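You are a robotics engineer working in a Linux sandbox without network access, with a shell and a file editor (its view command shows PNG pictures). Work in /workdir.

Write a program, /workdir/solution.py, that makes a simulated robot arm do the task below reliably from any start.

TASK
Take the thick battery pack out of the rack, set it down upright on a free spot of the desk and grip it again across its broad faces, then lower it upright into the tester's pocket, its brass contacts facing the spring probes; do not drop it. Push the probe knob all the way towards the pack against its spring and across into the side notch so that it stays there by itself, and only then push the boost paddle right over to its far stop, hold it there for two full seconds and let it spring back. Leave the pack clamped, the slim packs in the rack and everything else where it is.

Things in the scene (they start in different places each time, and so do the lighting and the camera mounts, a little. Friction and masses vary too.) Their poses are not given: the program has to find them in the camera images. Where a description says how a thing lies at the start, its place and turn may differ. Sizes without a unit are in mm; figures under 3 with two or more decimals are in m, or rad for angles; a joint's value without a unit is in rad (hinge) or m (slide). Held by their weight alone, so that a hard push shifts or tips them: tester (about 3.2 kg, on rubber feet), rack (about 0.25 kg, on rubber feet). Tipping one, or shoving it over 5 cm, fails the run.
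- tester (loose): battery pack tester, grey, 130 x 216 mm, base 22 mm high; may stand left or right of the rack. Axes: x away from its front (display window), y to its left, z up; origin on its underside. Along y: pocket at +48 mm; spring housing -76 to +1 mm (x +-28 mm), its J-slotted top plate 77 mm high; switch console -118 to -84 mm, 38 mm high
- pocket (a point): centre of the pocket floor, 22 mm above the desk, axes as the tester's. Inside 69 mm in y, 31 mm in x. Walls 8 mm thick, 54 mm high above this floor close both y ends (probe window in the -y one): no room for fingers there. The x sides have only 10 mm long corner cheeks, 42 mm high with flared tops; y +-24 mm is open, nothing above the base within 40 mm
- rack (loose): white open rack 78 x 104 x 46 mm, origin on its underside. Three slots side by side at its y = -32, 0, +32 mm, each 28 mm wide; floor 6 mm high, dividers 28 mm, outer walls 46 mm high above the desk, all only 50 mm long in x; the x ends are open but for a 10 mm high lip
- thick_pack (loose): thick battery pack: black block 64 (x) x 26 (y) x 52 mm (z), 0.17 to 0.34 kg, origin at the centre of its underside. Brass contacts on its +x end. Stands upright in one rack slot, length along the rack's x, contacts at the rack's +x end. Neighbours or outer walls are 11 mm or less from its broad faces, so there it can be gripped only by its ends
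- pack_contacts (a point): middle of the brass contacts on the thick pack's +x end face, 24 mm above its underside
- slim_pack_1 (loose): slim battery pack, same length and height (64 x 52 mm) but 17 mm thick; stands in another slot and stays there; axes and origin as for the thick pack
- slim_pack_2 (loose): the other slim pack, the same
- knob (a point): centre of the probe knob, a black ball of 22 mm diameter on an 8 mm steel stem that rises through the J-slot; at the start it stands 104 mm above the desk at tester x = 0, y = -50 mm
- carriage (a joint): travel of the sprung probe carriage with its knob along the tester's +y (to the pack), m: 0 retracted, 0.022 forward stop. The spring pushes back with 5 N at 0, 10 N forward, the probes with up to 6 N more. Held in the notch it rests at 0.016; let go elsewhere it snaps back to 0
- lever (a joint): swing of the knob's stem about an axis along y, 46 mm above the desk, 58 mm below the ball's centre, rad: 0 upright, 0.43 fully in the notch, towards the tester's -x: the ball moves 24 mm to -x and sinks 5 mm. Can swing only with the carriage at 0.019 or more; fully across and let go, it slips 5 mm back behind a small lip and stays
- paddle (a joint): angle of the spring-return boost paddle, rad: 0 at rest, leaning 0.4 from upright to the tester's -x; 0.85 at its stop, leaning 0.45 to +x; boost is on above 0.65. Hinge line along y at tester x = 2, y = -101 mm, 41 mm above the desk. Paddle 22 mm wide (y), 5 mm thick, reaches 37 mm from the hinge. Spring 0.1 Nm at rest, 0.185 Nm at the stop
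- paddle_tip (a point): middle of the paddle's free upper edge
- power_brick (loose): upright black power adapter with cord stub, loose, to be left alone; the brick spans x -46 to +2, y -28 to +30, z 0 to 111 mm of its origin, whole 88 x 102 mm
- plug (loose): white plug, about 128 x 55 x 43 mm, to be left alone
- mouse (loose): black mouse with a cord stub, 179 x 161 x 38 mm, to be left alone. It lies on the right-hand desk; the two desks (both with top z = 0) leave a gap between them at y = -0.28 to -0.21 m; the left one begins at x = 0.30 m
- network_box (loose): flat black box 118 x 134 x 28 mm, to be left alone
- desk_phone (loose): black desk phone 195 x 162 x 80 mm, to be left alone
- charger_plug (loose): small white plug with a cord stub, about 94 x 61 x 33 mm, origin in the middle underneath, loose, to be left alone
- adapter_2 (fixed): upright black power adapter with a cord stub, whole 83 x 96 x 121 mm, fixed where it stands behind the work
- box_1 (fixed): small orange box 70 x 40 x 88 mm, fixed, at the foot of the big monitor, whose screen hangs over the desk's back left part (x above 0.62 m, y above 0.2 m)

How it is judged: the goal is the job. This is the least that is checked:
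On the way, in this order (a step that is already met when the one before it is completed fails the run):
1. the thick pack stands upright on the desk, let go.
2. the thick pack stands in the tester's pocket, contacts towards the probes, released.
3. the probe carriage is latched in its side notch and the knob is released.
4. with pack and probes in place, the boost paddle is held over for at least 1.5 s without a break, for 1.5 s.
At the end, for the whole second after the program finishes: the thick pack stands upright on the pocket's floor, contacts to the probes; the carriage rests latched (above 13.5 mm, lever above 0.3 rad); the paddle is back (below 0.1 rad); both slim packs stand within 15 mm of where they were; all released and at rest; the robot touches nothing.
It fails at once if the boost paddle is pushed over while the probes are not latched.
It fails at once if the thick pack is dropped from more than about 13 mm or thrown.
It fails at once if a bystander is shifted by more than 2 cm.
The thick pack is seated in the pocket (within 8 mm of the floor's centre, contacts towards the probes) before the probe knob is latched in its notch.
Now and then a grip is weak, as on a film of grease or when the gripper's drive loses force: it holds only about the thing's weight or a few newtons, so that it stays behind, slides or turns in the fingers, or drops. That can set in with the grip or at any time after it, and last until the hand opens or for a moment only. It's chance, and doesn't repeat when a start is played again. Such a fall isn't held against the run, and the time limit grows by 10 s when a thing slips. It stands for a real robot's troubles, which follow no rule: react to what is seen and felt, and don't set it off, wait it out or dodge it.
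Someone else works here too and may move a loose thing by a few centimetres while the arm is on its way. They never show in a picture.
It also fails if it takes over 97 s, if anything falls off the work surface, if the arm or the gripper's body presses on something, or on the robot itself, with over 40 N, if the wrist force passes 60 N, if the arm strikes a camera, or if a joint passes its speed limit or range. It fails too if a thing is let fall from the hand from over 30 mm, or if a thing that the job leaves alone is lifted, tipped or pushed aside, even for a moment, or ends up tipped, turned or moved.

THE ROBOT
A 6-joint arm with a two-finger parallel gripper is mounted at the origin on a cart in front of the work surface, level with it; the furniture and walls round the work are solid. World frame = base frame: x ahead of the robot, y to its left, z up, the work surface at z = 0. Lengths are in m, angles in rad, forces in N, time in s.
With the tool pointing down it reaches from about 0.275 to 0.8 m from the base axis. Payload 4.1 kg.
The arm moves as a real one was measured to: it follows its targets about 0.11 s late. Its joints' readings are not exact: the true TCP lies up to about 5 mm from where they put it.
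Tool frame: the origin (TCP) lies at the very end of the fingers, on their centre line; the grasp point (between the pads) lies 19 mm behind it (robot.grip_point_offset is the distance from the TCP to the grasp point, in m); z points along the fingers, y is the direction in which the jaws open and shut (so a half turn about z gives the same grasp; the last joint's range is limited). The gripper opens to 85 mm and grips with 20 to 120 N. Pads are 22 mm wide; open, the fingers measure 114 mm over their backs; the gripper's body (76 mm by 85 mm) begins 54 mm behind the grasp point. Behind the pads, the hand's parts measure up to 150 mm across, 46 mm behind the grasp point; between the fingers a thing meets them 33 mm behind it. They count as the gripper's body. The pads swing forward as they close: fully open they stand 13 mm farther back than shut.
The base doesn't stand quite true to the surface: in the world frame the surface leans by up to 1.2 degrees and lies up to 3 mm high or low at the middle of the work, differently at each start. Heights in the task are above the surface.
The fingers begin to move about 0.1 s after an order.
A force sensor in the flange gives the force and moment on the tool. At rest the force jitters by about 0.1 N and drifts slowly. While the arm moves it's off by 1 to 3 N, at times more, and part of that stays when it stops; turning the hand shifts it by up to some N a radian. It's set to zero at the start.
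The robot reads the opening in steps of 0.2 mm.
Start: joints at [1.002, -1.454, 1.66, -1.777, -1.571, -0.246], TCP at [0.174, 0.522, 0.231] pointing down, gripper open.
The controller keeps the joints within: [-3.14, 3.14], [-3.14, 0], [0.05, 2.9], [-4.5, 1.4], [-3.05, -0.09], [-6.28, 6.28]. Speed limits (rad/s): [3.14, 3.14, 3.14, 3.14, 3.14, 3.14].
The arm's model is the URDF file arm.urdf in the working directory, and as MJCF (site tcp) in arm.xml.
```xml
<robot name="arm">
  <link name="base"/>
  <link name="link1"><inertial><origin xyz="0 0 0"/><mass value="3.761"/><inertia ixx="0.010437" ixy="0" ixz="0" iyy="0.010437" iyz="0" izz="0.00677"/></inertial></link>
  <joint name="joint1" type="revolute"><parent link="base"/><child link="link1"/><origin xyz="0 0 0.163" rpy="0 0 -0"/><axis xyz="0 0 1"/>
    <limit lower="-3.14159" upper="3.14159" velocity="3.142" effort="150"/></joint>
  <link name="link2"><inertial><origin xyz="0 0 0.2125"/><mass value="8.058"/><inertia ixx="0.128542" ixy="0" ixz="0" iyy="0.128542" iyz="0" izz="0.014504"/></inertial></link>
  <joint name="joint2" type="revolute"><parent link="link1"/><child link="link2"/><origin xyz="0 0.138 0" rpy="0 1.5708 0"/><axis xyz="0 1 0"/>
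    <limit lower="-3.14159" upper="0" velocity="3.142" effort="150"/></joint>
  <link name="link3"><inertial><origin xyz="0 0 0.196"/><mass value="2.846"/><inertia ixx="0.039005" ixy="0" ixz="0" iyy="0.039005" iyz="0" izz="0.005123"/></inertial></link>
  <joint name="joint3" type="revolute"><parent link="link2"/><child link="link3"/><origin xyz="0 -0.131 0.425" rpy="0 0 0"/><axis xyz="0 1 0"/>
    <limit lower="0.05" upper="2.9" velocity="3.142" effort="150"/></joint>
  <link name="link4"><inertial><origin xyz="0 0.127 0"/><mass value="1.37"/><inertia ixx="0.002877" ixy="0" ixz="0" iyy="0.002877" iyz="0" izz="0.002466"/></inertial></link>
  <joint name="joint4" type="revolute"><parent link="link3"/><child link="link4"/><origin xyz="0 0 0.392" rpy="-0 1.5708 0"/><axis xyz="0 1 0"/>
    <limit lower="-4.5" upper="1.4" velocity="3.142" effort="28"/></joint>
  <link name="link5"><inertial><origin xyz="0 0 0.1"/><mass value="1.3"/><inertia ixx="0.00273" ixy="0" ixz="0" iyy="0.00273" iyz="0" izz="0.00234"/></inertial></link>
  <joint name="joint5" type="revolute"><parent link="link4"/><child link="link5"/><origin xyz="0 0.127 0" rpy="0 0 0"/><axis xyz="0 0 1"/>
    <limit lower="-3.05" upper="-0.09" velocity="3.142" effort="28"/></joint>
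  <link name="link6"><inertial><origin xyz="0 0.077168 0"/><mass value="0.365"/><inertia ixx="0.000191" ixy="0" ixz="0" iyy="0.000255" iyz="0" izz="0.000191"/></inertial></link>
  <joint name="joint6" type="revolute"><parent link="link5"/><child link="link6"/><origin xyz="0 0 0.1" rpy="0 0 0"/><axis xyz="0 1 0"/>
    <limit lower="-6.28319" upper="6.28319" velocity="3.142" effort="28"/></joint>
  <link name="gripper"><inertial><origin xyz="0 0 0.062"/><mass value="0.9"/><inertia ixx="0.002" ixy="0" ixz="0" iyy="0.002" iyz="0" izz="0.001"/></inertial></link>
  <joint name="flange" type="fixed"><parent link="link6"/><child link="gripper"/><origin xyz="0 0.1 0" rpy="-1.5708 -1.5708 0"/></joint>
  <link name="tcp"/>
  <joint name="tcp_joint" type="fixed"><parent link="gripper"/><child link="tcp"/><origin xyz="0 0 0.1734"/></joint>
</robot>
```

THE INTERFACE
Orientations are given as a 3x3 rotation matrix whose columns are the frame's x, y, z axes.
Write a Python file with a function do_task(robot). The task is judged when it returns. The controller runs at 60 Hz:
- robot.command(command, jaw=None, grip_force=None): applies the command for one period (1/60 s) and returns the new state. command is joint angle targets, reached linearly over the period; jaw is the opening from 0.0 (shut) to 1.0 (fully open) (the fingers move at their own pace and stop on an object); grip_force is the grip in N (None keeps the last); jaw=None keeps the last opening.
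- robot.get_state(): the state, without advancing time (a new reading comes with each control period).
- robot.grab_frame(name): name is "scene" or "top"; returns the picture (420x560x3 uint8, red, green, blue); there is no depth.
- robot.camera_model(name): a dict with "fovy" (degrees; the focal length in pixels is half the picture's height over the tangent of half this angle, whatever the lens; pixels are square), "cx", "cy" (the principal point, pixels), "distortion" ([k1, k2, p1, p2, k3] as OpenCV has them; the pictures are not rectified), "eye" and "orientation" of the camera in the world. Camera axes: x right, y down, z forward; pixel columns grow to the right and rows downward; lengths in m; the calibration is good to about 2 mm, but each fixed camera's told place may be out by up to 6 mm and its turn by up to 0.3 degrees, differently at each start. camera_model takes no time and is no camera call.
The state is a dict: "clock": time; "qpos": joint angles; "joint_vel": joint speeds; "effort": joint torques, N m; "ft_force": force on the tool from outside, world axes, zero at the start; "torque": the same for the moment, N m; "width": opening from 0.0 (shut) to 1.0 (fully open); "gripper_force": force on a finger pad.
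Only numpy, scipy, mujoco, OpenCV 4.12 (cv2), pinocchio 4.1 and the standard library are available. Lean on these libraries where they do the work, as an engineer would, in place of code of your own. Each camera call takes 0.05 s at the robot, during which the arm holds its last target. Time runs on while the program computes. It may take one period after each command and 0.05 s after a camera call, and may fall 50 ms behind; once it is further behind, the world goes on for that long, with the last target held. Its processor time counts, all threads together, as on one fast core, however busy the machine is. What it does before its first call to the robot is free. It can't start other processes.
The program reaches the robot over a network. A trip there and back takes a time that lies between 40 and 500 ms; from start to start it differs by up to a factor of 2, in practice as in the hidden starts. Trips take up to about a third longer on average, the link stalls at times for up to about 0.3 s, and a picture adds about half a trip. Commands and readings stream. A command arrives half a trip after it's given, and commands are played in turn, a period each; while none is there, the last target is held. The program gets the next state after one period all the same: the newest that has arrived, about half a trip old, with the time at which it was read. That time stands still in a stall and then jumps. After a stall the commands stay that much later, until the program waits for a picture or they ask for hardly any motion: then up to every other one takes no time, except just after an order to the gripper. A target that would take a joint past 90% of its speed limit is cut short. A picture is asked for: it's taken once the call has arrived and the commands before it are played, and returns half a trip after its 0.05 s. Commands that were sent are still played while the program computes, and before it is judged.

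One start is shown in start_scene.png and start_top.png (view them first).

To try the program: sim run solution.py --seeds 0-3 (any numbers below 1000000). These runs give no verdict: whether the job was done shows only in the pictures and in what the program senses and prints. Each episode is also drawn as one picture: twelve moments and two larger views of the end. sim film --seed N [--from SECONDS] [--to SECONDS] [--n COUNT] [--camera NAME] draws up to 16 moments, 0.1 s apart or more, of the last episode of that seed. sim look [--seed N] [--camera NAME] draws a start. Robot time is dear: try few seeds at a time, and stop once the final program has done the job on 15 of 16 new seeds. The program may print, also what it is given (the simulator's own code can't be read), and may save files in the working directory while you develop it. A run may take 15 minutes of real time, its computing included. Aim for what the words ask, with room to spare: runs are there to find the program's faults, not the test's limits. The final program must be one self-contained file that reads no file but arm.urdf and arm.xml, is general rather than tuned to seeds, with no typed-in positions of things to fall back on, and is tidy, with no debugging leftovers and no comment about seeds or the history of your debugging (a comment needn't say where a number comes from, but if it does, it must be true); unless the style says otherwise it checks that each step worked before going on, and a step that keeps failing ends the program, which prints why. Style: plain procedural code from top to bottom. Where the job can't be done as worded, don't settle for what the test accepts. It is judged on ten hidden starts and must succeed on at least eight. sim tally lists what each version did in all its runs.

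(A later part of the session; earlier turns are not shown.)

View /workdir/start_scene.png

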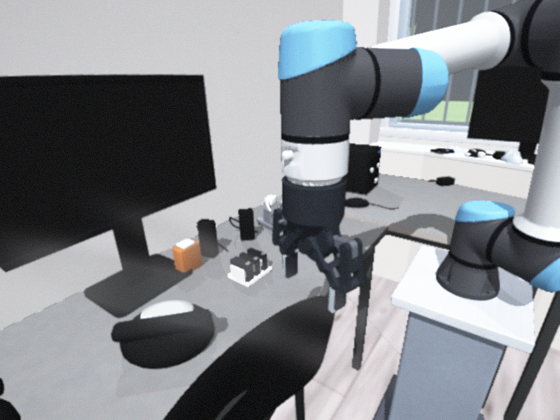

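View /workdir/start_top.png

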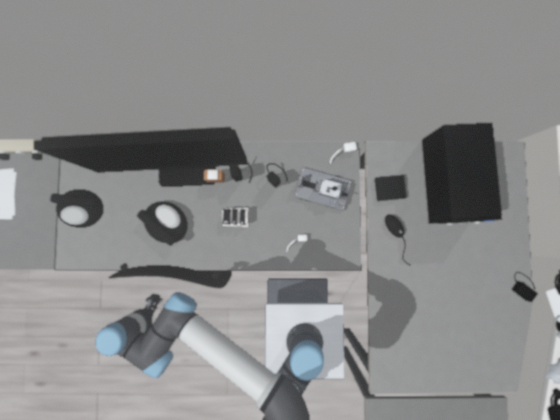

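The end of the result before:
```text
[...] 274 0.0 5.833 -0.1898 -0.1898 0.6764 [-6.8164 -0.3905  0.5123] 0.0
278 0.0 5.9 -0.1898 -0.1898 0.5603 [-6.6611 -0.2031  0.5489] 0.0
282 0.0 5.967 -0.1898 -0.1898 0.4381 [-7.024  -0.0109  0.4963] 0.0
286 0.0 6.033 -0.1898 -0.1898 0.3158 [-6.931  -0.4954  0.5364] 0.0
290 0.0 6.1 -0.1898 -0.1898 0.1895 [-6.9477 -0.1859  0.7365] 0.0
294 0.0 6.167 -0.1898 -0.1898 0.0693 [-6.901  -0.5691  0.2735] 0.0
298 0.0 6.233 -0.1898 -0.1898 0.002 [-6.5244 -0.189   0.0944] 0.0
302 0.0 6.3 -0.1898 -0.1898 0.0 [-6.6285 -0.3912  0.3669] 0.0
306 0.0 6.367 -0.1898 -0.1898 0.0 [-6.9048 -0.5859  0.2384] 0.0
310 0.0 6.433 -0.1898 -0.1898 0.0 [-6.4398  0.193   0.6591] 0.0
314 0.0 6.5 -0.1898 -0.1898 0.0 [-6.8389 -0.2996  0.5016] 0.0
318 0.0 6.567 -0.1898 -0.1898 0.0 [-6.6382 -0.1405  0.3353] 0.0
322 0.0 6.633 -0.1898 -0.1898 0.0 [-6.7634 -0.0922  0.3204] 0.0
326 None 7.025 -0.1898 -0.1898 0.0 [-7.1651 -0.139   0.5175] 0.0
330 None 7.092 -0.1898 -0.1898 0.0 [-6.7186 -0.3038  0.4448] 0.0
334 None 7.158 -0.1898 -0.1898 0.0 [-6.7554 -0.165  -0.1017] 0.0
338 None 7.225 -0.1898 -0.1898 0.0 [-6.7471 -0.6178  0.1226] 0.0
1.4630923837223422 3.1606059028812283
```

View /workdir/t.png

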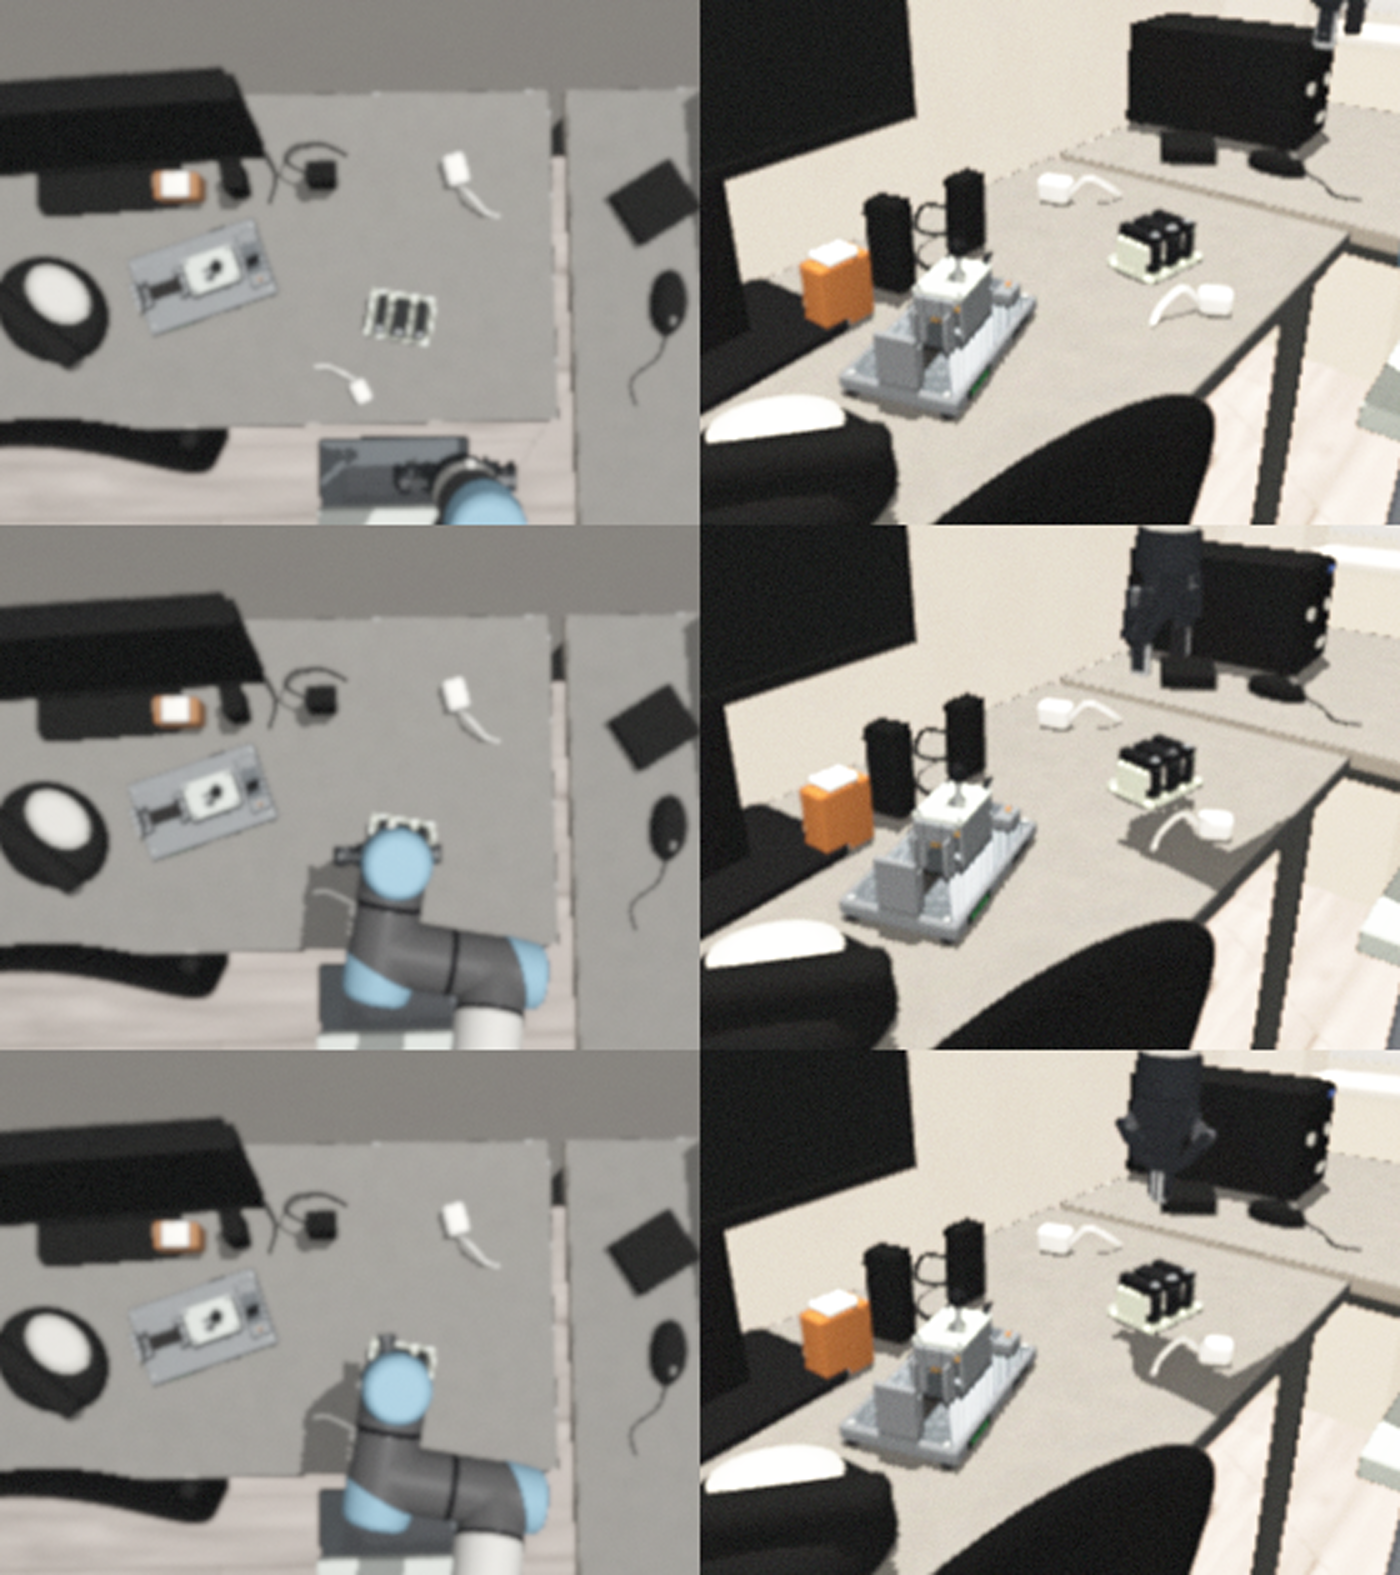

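```bash
cd /workdir; cat > snap.py <<'E'
import numpy as np, pickle, glob
def do_task(robot):
    out={'cams':{n:robot.camera_model(n) for n in('scene','top')},'top':robot.grab_frame('top'),'scene':robot.grab_frame('scene')}
    pickle.dump(out,open('data/s%02d.pkl'%len(glob.glob('data/s*.pkl')),'wb'))
E
python -c "
import pickle,cv2,numpy as np
def proj(c,P):
    f=210/np.tan(np.radians(c['fovy']/2)); X=(np.array(P)-c['eye'])@c['orientation']; x=X[:2]/X[2]; x=x*(1+c['distortion'][0]*x@x); return x*f+[c['cx'],c['cy']]
def back(c,uv,z):
    f=210/np.tan(np.radians(c['fovy']/2)); d=c['orientation']@np.r_[(np.array(uv)-[c['cx'],c['cy']])/f,1]; return c['eye']+d*(z-c['eye'][2])/d[2]
rows=[]
for n,pts in ((0,[(247,244),(318,218)]),(1,[(300,226),(222,211)])):
  d=pickle.load(open('data/p%02d.pkl'%n,'rb')); S=d['shots']
  top=(S[2][1].astype(float)+S[3][1])/2; sc=(S[4][1].astype(float)+S[5][1])/2
  r=[]
  for uv,h in zip(pts,(22,36)):
    P=back(d['cams']['top'],uv,.04); print(P); u,v=proj(d['cams']['scene'],P).astype(int)
    r.append(cv2.resize(top[uv[1]-h:uv[1]+h,uv[0]-h:uv[0]+h],(700,700),interpolation=cv2.INTER_CUBIC))
    r.append(cv2.resize(sc[v-h:v+h,u-h:u+h],(700,700),interpolation=cv2.INTER_CUBIC))
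  cv2.imwrite('t%d.png'%n,np.vstack([np.hstack(r[:2]),np.hstack(r[2:])])[...,::-1].clip(0,255))
"
```

View /workdir/t0.png

View /workdir/t1.png

```text
[0.42222462 0.25323618 0.04      ]
[ 0.52634163 -0.02948393  0.04      ]
[0.45961036 0.02717192 0.04      ]
[0.52512146 0.33588066 0.04      ]
[ WARN:0@0.217] global loadsave.cpp:1063 imwrite_ Unsupported depth image for selected encoder is fallbacked to CV_8U.
```

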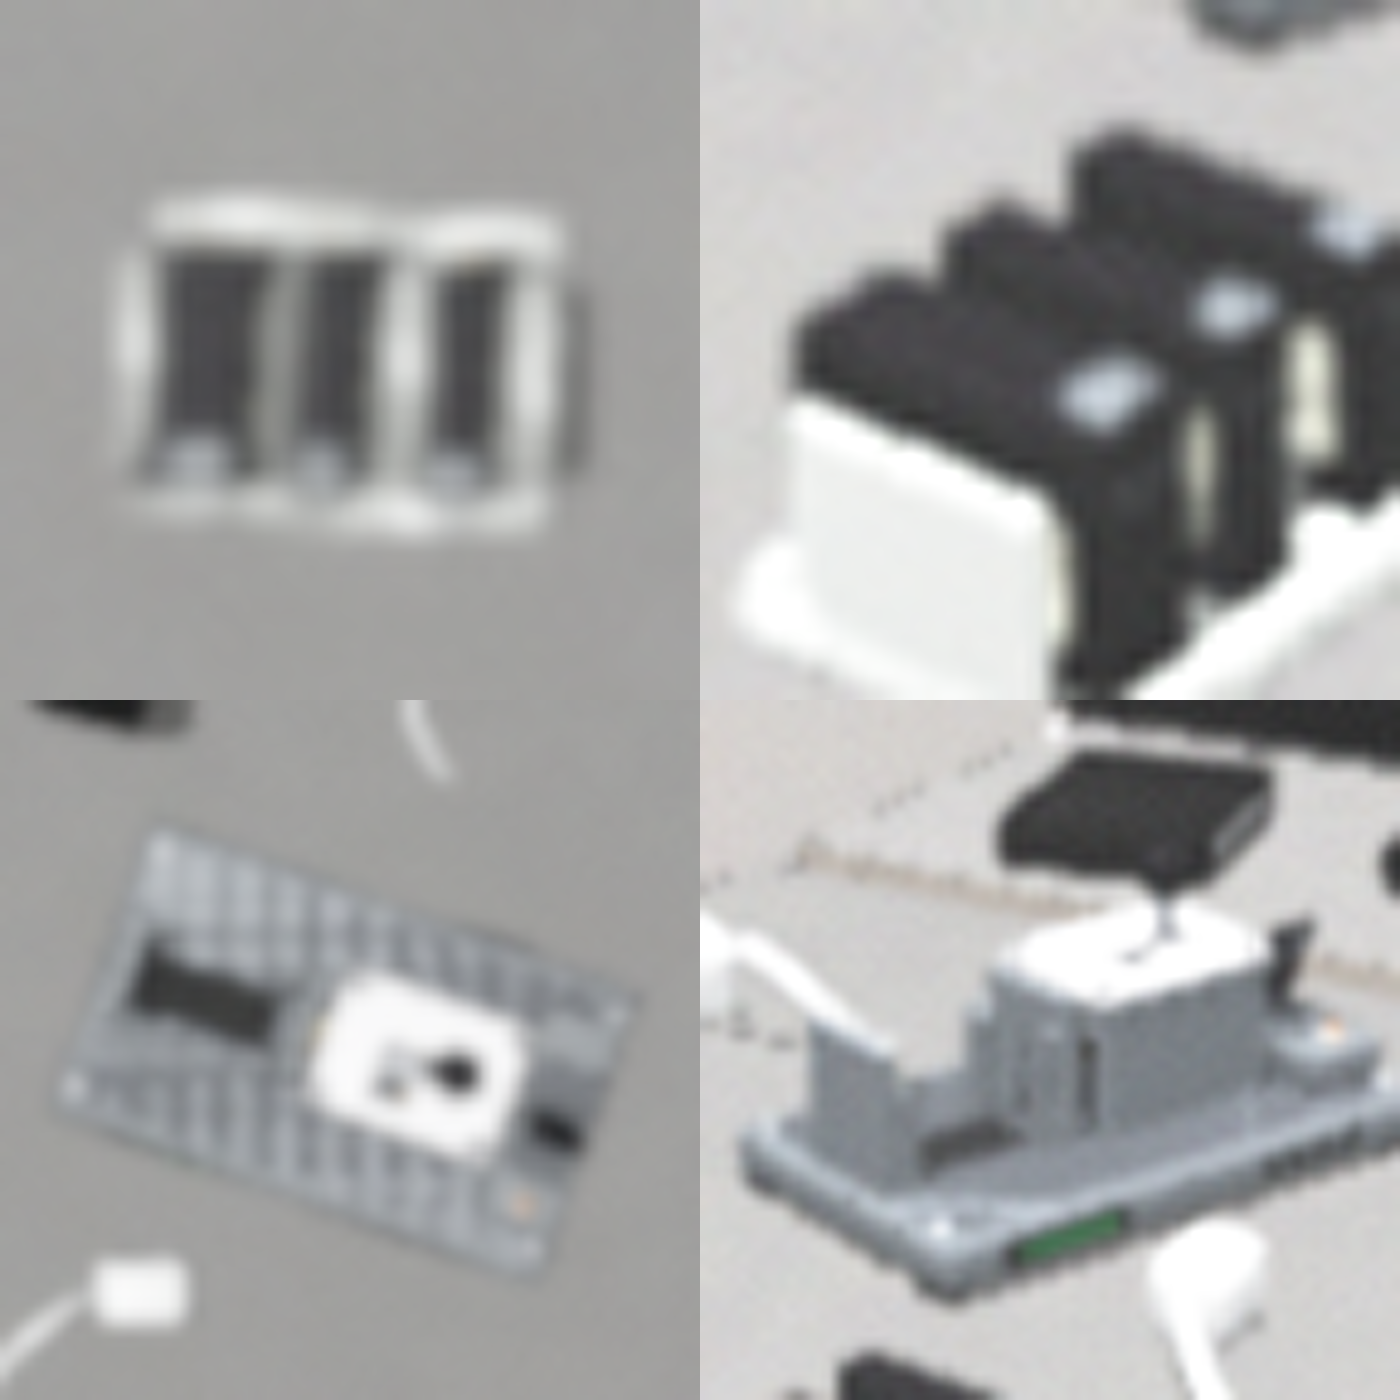

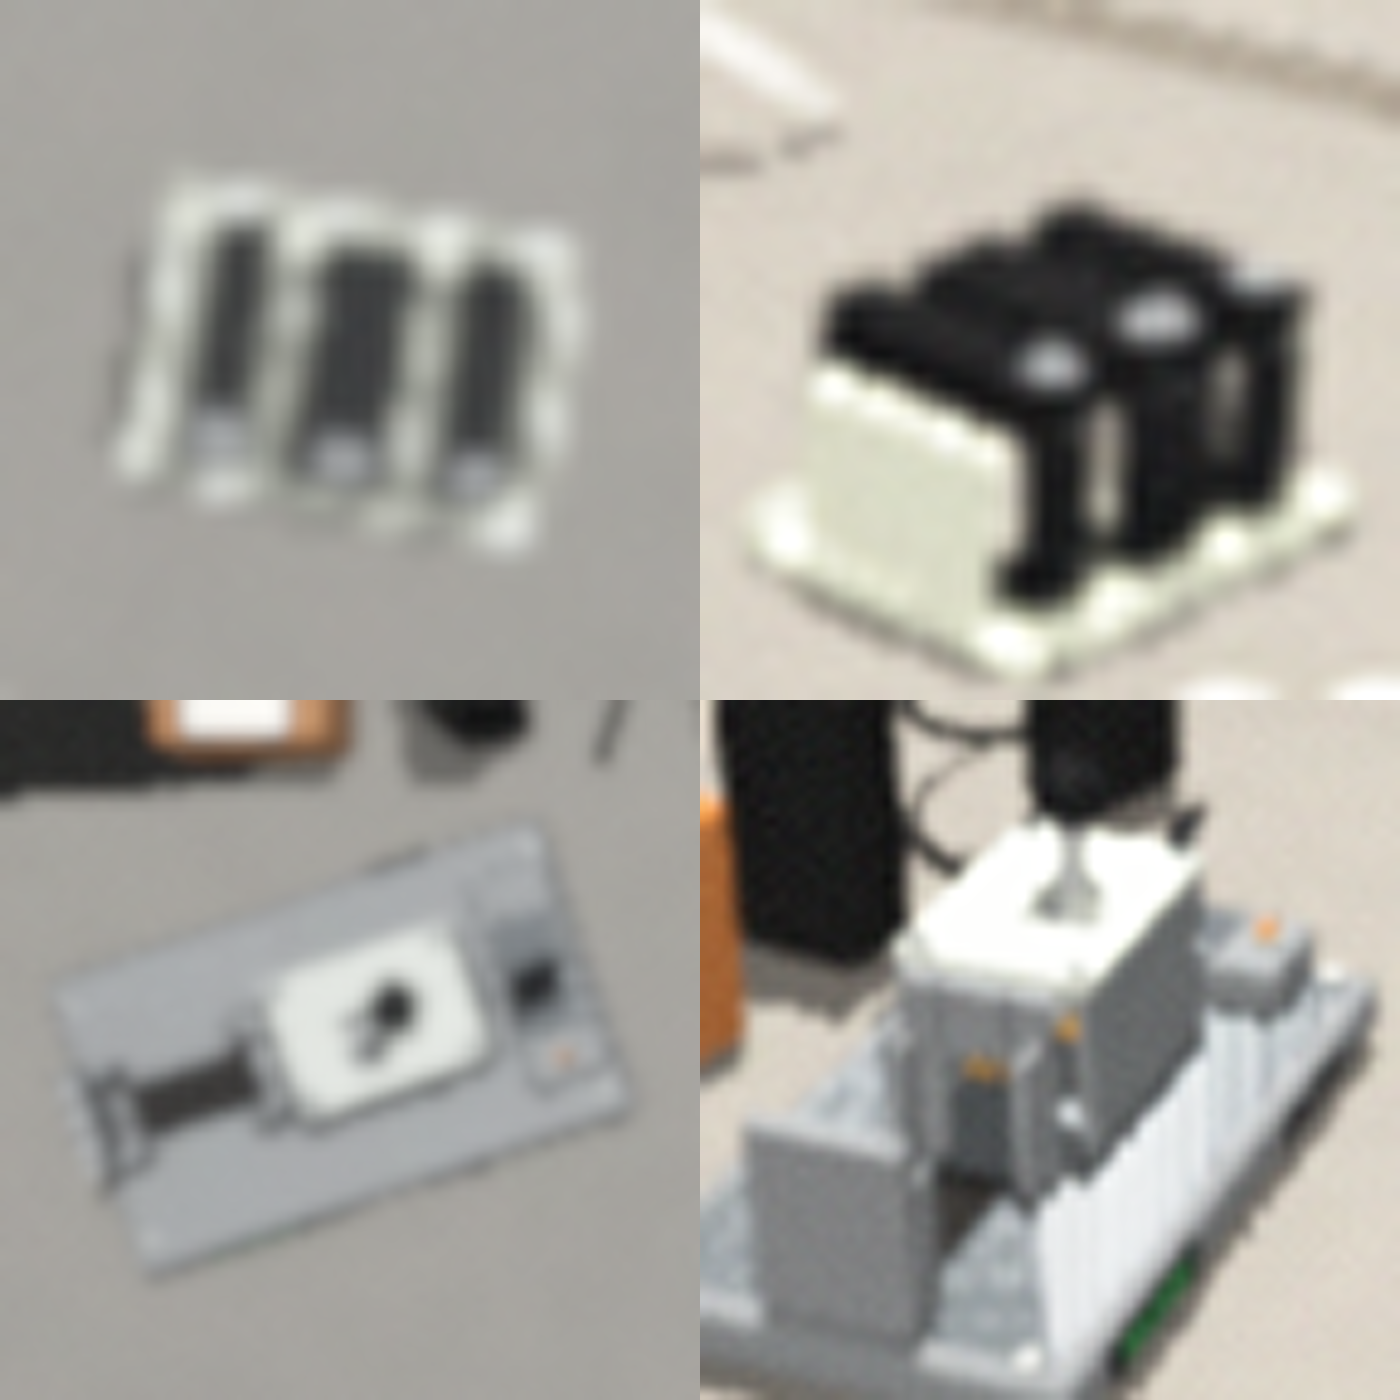

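```bash
cd /workdir; sim run snap.py --seeds 0-23 | grep -c ran; ls data; python -c "
import pickle,numpy as np
np.set_printoptions(precision=4,suppress=True,linewidth=200)
for i in range(0,24,3):
  d=pickle.load(open('data/s%02d.pkl'%i,'rb'))
  for n in('top','scene'): c=d['cams'][n]; print(i,n,round(c['fovy'],2),round(c['cx'],1),round(c['cy'],1),c['distortion'][0].round(3),c['eye'],c['orientation'][:,2])
"
```

```text
24
p00.pkl
p01.pkl
s00.pkl
s01.pkl
s02.pkl
s03.pkl
s04.pkl
s05.pkl
s06.pkl
s07.pkl
s08.pkl
s09.pkl
s10.pkl
s11.pkl
s12.pkl
s13.pkl
s14.pkl
s15.pkl
s16.pkl
s17.pkl
s18.pkl
s19.pkl
s20.pkl
s21.pkl
s22.pkl
s23.pkl
0 top 63.21 281.6 206.5 -0.013 [0.4968 0.1093 1.3975] [ 0.0306 -0.0077 -0.9995]
0 scene 68.33 276.4 212.2 -0.049 [0.025  0.8292 0.4681] [ 0.5639 -0.7242 -0.397 ]
3 top 63.21 281.6 206.5 -0.013 [0.447  0.0916 1.4159] [ 0.0748  0.0082 -0.9972]
3 scene 68.33 276.4 212.2 -0.049 [-0.0032  0.819   0.4611] [ 0.5721 -0.7283 -0.3772]
6 top 63.21 281.6 206.5 -0.013 [0.4783 0.0825 1.4276] [ 0.0522  0.008  -0.9986]
6 scene 68.33 276.4 212.2 -0.049 [0.0258 0.8365 0.4954] [ 0.5514 -0.7353 -0.3941]
9 top 63.21 281.6 206.5 -0.013 [0.4669 0.1115 1.4209] [ 0.0697  0.0064 -0.9975]
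9 scene 68.33 276.4 212.2 -0.049 [0.0038 0.8458 0.4595] [ 0.537  -0.7651 -0.3553]
12 top 63.21 281.6 206.5 -0.013 [0.4361 0.1121 1.4258] [ 0.0889 -0.0097 -0.996 ]
12 scene 68.33 276.4 212.2 -0.049 [0.0113 0.8299 0.4602] [ 0.5373 -0.7568 -0.3722]
15 top 63.21 281.6 206.5 -0.013 [0.4488 0.0692 1.3905] [ 0.0794  0.0308 -0.9964]
15 scene 68.33 276.4 212.2 -0.049 [-0.0191  0.8164  0.461 ] [ 0.5728 -0.7276 -0.3774]
18 top 63.21 281.6 206.5 -0.013 [0.4211 0.0895 1.4192] [ 0.1013  0.0204 -0.9946]
18 scene 68.33 276.4 212.2 -0.049 [-0.0001  0.8214  0.4727] [ 0.5683 -0.7325 -0.3747]
21 top 63.21 281.6 206.5 -0.013 [0.4983 0.1083 1.4337] [ 0.0616 -0.0092 -0.9981]
21 scene 68.33 276.4 212.2 -0.049 [0.0065 0.8261 0.4979] [ 0.5614 -0.717  -0.4132]
```

```bash
cd /workdir; cat > vis.py <<'E'
import numpy as np, cv2
from scipy.spatial.transform import Rotation
MM=1e-3
def rot_z(a):
    c,s=np.cos(a),np.sin(a); return np.array([[c,-s,0],[s,c,0],[0,0,1.]])
def make_camera(model,blur=0.8):
    f=210/np.tan(np.radians(model['fovy'])/2)
    return {'K':np.array([[f,0,model['cx']],[0,f,model['cy']],[0,0,1]]),'dist':np.array(model['distortion'],float),
            'eye':np.array(model['eye'],float),'R':np.array(model['orientation'],float),'blur':blur}
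def project(cam,P):
    X=(np.asarray(P,float).reshape(-1,3)-cam['eye'])@cam['R']
    return cv2.projectPoints(X,np.zeros(3),np.zeros(3),cam['K'],cam['dist'])[0].reshape(-1,2)
def on_plane(cam,uv,z):
    n=cv2.undistortPoints(np.array(uv,float).reshape(1,1,2),cam['K'],cam['dist']).ravel()
    d=cam['R']@[n[0],n[1],1]; return cam['eye']+d*(z-cam['eye'][2])/d[2]
def grey(im): return cv2.cvtColor(im,cv2.COLOR_RGB2GRAY).astype(np.float32)

def prism(outline,z0,z1,top,side):
    o=np.array(outline,float); n=len(o)
    lo=np.c_[o,np.full(n,z0)]*MM; hi=np.c_[o,np.full(n,z1)]*MM
    faces=[(np.array([lo[i],lo[(i+1)%n],hi[(i+1)%n],hi[i]]),side) for i in range(n)] if z1>z0 else []
    return faces+[(hi,top)]
def box(x0,x1,y0,y1,z0,z1,top,side=None):
    return prism([(x0,y0),(x1,y0),(x1,y1),(x0,y1)],z0,z1,top,side or top)
def rounded(x0,x1,y0,y1,r):
    a=np.radians([0,30,60,90]); out=[]
    for k,(cx,cy) in enumerate([(x1-r,y1-r),(x0+r,y1-r),(x0+r,y0+r),(x1-r,y0+r)]):
        out+=[(cx+r*np.cos(t+k*np.pi/2),cy+r*np.sin(t+k*np.pi/2)) for t in a]
    return out
def disc(x,y,r): return [(x+r*np.cos(t),y+r*np.sin(t)) for t in np.arange(12)*np.pi/6]
def make_model(faces):
    names=['desk']+sorted({n for _,n in faces}-{'desk'})
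    nrm=np.array([np.cross(f[1]-f[0],f[2]-f[1]) for f,_ in faces])
    return {'points':np.vstack([f for f,_ in faces]),'start':np.cumsum([0]+[len(f) for f,_ in faces]),'normal':nrm,
            'label':[names.index(n) for _,n in faces],'names':names}
SS=6
def draw(model,p,R,cam,roi):
    u0,v0,w,h=roi
    P=model['points']@R.T+p
    uv=np.round(((project(cam,P)-[u0-.5,v0-.5])*SS-.5)*16).astype(np.int32)
    st=model['start']
    seen=np.einsum('ij,ij->i',model['normal']@R.T,cam['eye']-P[st[:-1]])>0
    out=np.zeros((h*SS,w*SS),np.uint8)
    for i in np.flatnonzero(seen): cv2.fillConvexPoly(out,uv[st[i]:st[i+1]],model['label'][i],cv2.LINE_8,4)
    return out
def soften(fine,cam):
    s=cv2.resize(fine,None,fx=1/SS,fy=1/SS,interpolation=cv2.INTER_AREA).astype(np.float32)
    return cv2.GaussianBlur(s,(0,0),cam['blur'])
def flat_pose(v,z=0.): return np.array([v[0],v[1],z]),rot_z(v[2])
def fit(image,cam,model,pose_of,v,steps,iters=6,margin=2,scale=12.):
    v=np.array(v,float); p,R=pose_of(v)
    uv=project(cam,model['points']@R.T+p)
    u0,v0=np.floor(uv.min(0)).astype(int)-6; u1,v1=np.ceil(uv.max(0)).astype(int)+6
    roi=(u0,v0,u1-u0,v1-v0); obs=image[v0:v1,u0:u1]
    wt=None
    for it in range(iters):
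        lab=draw(model,*pose_of(v),cam,roi)
        cover=np.array([soften(cv2.compare(lab,k,cv2.CMP_EQ),cam)/255 for k in range(len(model['names']))])
        if it<2: mask=cv2.dilate((cover[0]<.5).astype(np.uint8),np.ones((2*margin+1,)*2))>0
        A=cover[:,mask].T; y=obs[mask]; wt=np.ones(len(y))
        for _ in range(2):
            shade=np.linalg.solve((A.T*wt)@A+.02*np.eye(A.shape[1]),(A.T*wt)@y+.02*y.mean())
            r=y-A@shade; wt=1/(1+(r/(2*scale if it<2 else scale))**2)
        lut=np.zeros(256,np.uint8); lut[:len(shade)]=np.clip(shade*.5+50,0,255)
        J=np.array([(soften(cv2.LUT(draw(model,*pose_of(v+d),cam,roi),lut),cam)-soften(cv2.LUT(draw(model,*pose_of(v-d),cam,roi),lut),cam))[mask] for d in np.diag(steps)]).T
        B=np.c_[J,A]
        d=np.linalg.solve((B.T*wt)@B+.02*np.eye(B.shape[1]),(B.T*wt)@r)[:len(v)]
        v+=np.clip(d,-3,3)*steps
        if it>1 and np.abs(d).max()<.1: break
    syn=np.tensordot(shade,cover,1)
    return {'v':v,'rms':float(np.sqrt(np.mean(r**2))),'score':1-np.mean(r**2)/y.var(),'shade':dict(zip(model['names'],shade)),'obs':obs,'syn':syn,'it':it}

CELL=.003; X0,X1,Y0,Y1=.25,.85,-.45,.6
def plan_view(image,cam,z):
    xs=np.arange(X0,X1,CELL*10); ys=np.arange(Y0,Y1,CELL*10)
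    X,Y=np.meshgrid(np.arange(X0,X1,CELL),np.arange(Y0,Y1,CELL))
    uv=project(cam,np.c_[X.ravel(),Y.ravel(),np.full(X.size,z)]).astype(np.float32).reshape(*X.shape,2)
    return cv2.remap(image,uv,None,cv2.INTER_LINEAR)
def search(plan,model,shades,half,yaws):
    best=(-1,)
    lut=np.zeros(256,np.uint8)
    for i,n in enumerate(model['names']): lut[i]=shades.get(n,shades['desk'])
    cam={'K':np.array([[100/CELL,0,half],[0,-100/CELL,half],[0,0,1]]),'dist':np.zeros(5),'eye':np.array([0,0,100.]),'R':np.diag([1.,-1,-1]),'blur':1.2}
    t0=soften(cv2.LUT(draw(model,np.zeros(3),np.eye(3),cam,(0,0,2*half+1,2*half+1)),lut),cam)
    for a in yaws:
        t=cv2.warpAffine(t0,cv2.getRotationMatrix2D((half,half),-np.degrees(a),1),t0.shape,borderMode=cv2.BORDER_REPLICATE)
        ys,xs=np.nonzero(np.abs(t-shades['desk'])>8); a0,a1,b0,b1=max(ys.min()-3,0),ys.max()+4,max(xs.min()-3,0),xs.max()+4
        _,s,_,(i,j)=cv2.minMaxLoc(cv2.matchTemplate(plan,t[a0:a1,b0:b1],cv2.TM_CCOEFF_NORMED))
        if s>best[0]: best=(s,np.array([X0+(i+half-b0)*CELL,Y0+(j+half-a0)*CELL,a]))
    return best

def tester_model(g={}):
    G=dict(py0=-76,py1=1,px=28,pr=8,fx=15.5,fy0=13.5,fy1=82.5,by=0,wx=23,ky=-50,kr=11); G.update(g); g=G
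    f=prism(rounded(-65,65,-108+g['by'],108+g['by'],6),4,22,'base','base side')
    f+=box(-g['fx'],g['fx'],g['fy0'],g['fy1'],22,22,'floor')
    f+=box(-50,50,-118,-84,22,38,'console','wall')
    f+=box(-20,20,-116,-86,38,38,'hinge')
    for y0,y1 in((13.5,23.5),(72.5,82.5)):
        for x0,x1 in((-20,-15.5),(15.5,20)): f+=box(x0,x1,y0,y1,22,64,'rim','wall')
    f+=box(-g['wx'],g['wx'],82.5,90.5,22,76,'rim','wall')+box(-g['wx'],g['wx'],5.5,13.5,22,76,'rim','wall')
    f+=[(np.array([(-15,-112,74),(3,-112,45),(3,-90,45),(-15,-90,74)])*MM,'paddle')]
    f+=box(-28,28,-76,1,22,73,'rim','wall')
    f+=prism(rounded(-g['px'],g['px'],g['py0'],g['py1'],g['pr']),77,77,'plate','plate')
    f+=box(-5,5,-55,-24,77,77,'slot')+box(-18,-5,-38,-24,77,77,'slot')
    f+=prism(disc(0,g['ky'],g['kr']),104,104,'knob','knob')
    return make_model(f)
TS={'desk':150,'floor':50,'plate':245,'slot':130,'knob':40,'paddle':50}
def pack_faces(y,half,z=0):
    return box(-32,32,y-half,y+half,z,z+52,'pack','pack side')+box(-30,-20,y-half+4,y+half-4,z+52,z+52,'tag')
def rack_model(thick):
    f=box(-39,39,-52,52,0,8,'rack','rack side')
    for y in(-16,16): f+=box(-25,25,y-2,y+2,6,28,'rack top','rack side')
    for y in(-49,49): f+=box(-25,25,y-3,y+3,6,46,'rack top','rack side')
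    for k in(-1,0,1): f+=pack_faces(32*k,13 if k==thick else 8.5,6)
    return make_model(f)
RS={'desk':150,'rack':200,'rack top':210,'pack':50,'tag':130}
E
cat > tv.py <<'E'
from vis import *
import pickle,time
np.set_printoptions(precision=4,suppress=True,linewidth=200)
TM=tester_model(); RM={k:rack_model(k) for k in(-1,0,1,None)}
tiles=[];res=[]
for i in range(24):
    d=pickle.load(open('data/s%02d.pkl'%i,'rb')); cam=make_camera(d['cams']['top']); g=grey(d['top'])
    t=time.time(); plan=plan_view(g,cam,.055); t1=time.time()
    s,v=search(plan,TM,TS,45,np.radians(np.arange(-180,180,10))); t2=time.time()
    f=fit(g,cam,TM,flat_pose,v,np.array([.001,.001,.015]),8); t3=time.time()
    s2,v2=search(plan,RM[None],RS,25,np.radians(np.arange(-90,90,7.5))); t4=time.time()
    fs={(k,e):fit(g,cam,RM[k],flat_pose,v2+[0,0,e*np.pi],np.array([.001,.001,.03]),5,1) for k in(-1,0,1) for e in(0,1)}; t5=time.time()
    b=max(fs,key=lambda k:fs[k]['score'])
    print(i,round(s,2),f['v'],round(f['score'],2),f['it'],'|',round(s2,2),b,fs[b]['v'],np.array([x['score'] for x in fs.values()]).round(2),np.diff([t,t1,t2,t3,t4,t5]).round(2))
    res.append((f['v'],b,fs[b]['v']))
    tiles.append(np.hstack([cv2.resize(x,(170,170),interpolation=cv2.INTER_CUBIC) for x in(f['obs'],f['syn'],fs[b]['obs'],fs[b]['syn'])]))
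pickle.dump(res,open('res.pkl','wb'))
cv2.imwrite('t.png',np.vstack([np.hstack(tiles[2*r:2*r+2]) for r in range(8)]).clip(0,255).astype(np.uint8))
E
OMP_NUM_THREADS=1 python tv.py
```

View /workdir/t.png

```text
0 0.9 [0.526  0.357  0.3228] 0.91 3 | 0.83 (0, 0) [ 0.457   0.0287 -0.1878] [0.76 0.62 0.89 0.81 0.69 0.69] [0.04 0.05 0.03 0.02 0.07]
1 0.9 [ 0.533  -0.0157 -0.3349] 0.91 4 | 0.77 (1, 0) [ 0.4183  0.2565 -0.0445] [0.67 0.81 0.77 0.69 0.9  0.61] [0.03 0.04 0.03 0.03 0.07]
2 0.79 [ 0.4511 -0.0591 -0.2949] 0.85 7 | 0.71 (1, 0) [ 0.4918  0.2171 -0.7312] [0.6  0.63 0.72 0.57 0.76 0.49] [0.03 0.04 0.06 0.03 0.1 ]
3 0.82 [0.4597 0.2986 0.0464] 0.86 7 | 0.79 (0, 0) [ 0.4295 -0.0445 -0.3621] [0.81 0.59 0.92 0.83 0.67 0.71] [0.04 0.07 0.07 0.04 0.1 ]
4 0.85 [ 0.4586  0.3794 -0.1552] 0.89 5 | 0.73 (-1, 0) [ 0.6318 -0.0904 -0.036 ] [0.93 0.54 0.78 0.68 0.63 0.83] [0.04 0.06 0.05 0.04 0.09]
5 0.83 [ 0.516   0.0417 -0.2928] 0.84 6 | 0.75 (1, 0) [0.3965 0.3731 0.0285] [0.75 0.79 0.78 0.7  0.9  0.7 ] [0.03 0.08 0.08 0.05 0.14]
6 0.82 [ 0.4852 -0.0976 -0.0909] 0.81 7 | 0.75 (1, 0) [ 0.4692  0.3631 -0.3014] [0.74 0.86 0.81 0.74 0.94 0.7 ] [0.04 0.08 0.08 0.04 0.09]
7 0.88 [ 0.4532  0.2107 -0.1852] 0.85 3 | 0.67 (-1, 0) [ 0.5677 -0.1592 -0.0015] [0.85 0.59 0.81 0.76 0.63 0.8 ] [0.04 0.07 0.04 0.04 0.1 ]
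8 0.78 [ 0.5506 -0.0143  0.2017] 0.84 6 | 0.74 (1, 0) [ 0.5383  0.3206 -0.251 ] [0.74 0.78 0.8  0.68 0.92 0.65] [0.04 0.07 0.06 0.04 0.11]
9 0.8 [0.5455 0.3316 0.1936] 0.82 6 | 0.83 (1, 0) [ 0.4805 -0.018   0.5841] [0.78 0.75 0.78 0.67 0.89 0.67] [0.03 0.06 0.04 0.02 0.08]
10 0.93 [ 0.479  -0.0808  0.1869] 0.91 4 | 0.82 (1, 0) [0.505  0.3873 0.1765] [0.71 0.88 0.76 0.71 0.94 0.68] [0.02 0.04 0.03 0.03 0.07]
11 0.84 [ 0.5899 -0.053  -0.321 ] 0.79 7 | 0.74 (-1, 0) [ 0.5241  0.1891 -0.8855] [0.89 0.68 0.73 0.67 0.72 0.81] [0.02 0.04 0.05 0.02 0.07]
12 0.91 [ 0.4917  0.3463 -0.2269] 0.89 6 | 0.89 (1, 0) [0.4552 0.0606 0.2779] [0.77 0.84 0.67 0.56 0.93 0.67] [0.03 0.04 0.04 0.03 0.08]
13 0.91 [ 0.5253  0.2189 -0.1558] 0.87 3 | 0.76 (0, 0) [ 0.5275 -0.1114 -0.4798] [0.8  0.62 0.95 0.87 0.69 0.73] [0.03 0.04 0.03 0.03 0.07]
14 0.87 [0.527  0.4077 0.2733] 0.87 6 | 0.7 (-1, 0) [ 0.443  -0.1393 -0.3383] [0.84 0.57 0.75 0.64 0.62 0.71] [0.03 0.04 0.05 0.03 0.08]
15 0.88 [ 0.5221  0.0325 -0.3129] 0.89 7 | 0.79 (1, 0) [0.5234 0.2291 0.0776] [0.65 0.82 0.7  0.62 0.93 0.57] [0.04 0.08 0.09 0.05 0.11]
16 0.87 [ 0.5348 -0.0186 -0.1035] 0.84 7 | 0.83 (0, 0) [ 0.5669  0.2415 -0.0229] [0.51 0.72 0.82 0.76 0.78 0.46] [0.04 0.08 0.07 0.02 0.09]
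17 0.86 [ 0.5474  0.2219 -0.0954] 0.89 7 | 0.79 (0, 0) [ 0.54   -0.0192  0.6449] [0.83 0.62 0.95 0.82 0.73 0.73] [0.04 0.04 0.07 0.04 0.09]
18 0.83 [ 0.5077  0.334  -0.2997] 0.87 7 | 0.88 (1, 0) [ 0.4958 -0.0929 -0.2318] [0.8  0.86 0.75 0.71 0.93 0.74] [0.04 0.07 0.08 0.04 0.09]
19 0.91 [ 0.5     0.2153 -0.3079] 0.92 7 | 0.8 (-1, 0) [ 0.5885 -0.0595  0.0244] [0.91 0.63 0.77 0.7  0.69 0.84] [0.04 0.07 0.06 0.03 0.06]
20 0.86 [ 0.517   0.1554 -0.0044] 0.67 3 | 0.64 (0, 0) [ 0.4131 -0.1434  0.0701] [0.65 0.49 0.7  0.65 0.53 0.59] [0.04 0.08 0.04 0.05 0.13]
21 0.85 [ 0.4957 -0.021  -0.3065] 0.77 3 | 0.8 (-1, 0) [ 0.5819  0.2019 -0.1694] [0.86 0.63 0.76 0.69 0.7  0.76] [0.04 0.07 0.05 0.05 0.13]
22 0.86 [0.5238 0.2938 0.1173] 0.82 6 | 0.81 (-1, 0) [ 0.6289 -0.0916  0.5695] [0.93 0.68 0.78 0.69 0.73 0.84] [0.04 0.07 0.08 0.05 0.11]
23 0.88 [ 0.4493 -0.0207 -0.2659] 0.89 7 | 0.79 (1, 0) [ 0.5055  0.2604 -0.0858] [0.76 0.76 0.75 0.65 0.88 0.66] [0.03 0.04 0.08 0.04 0.1 ]
```

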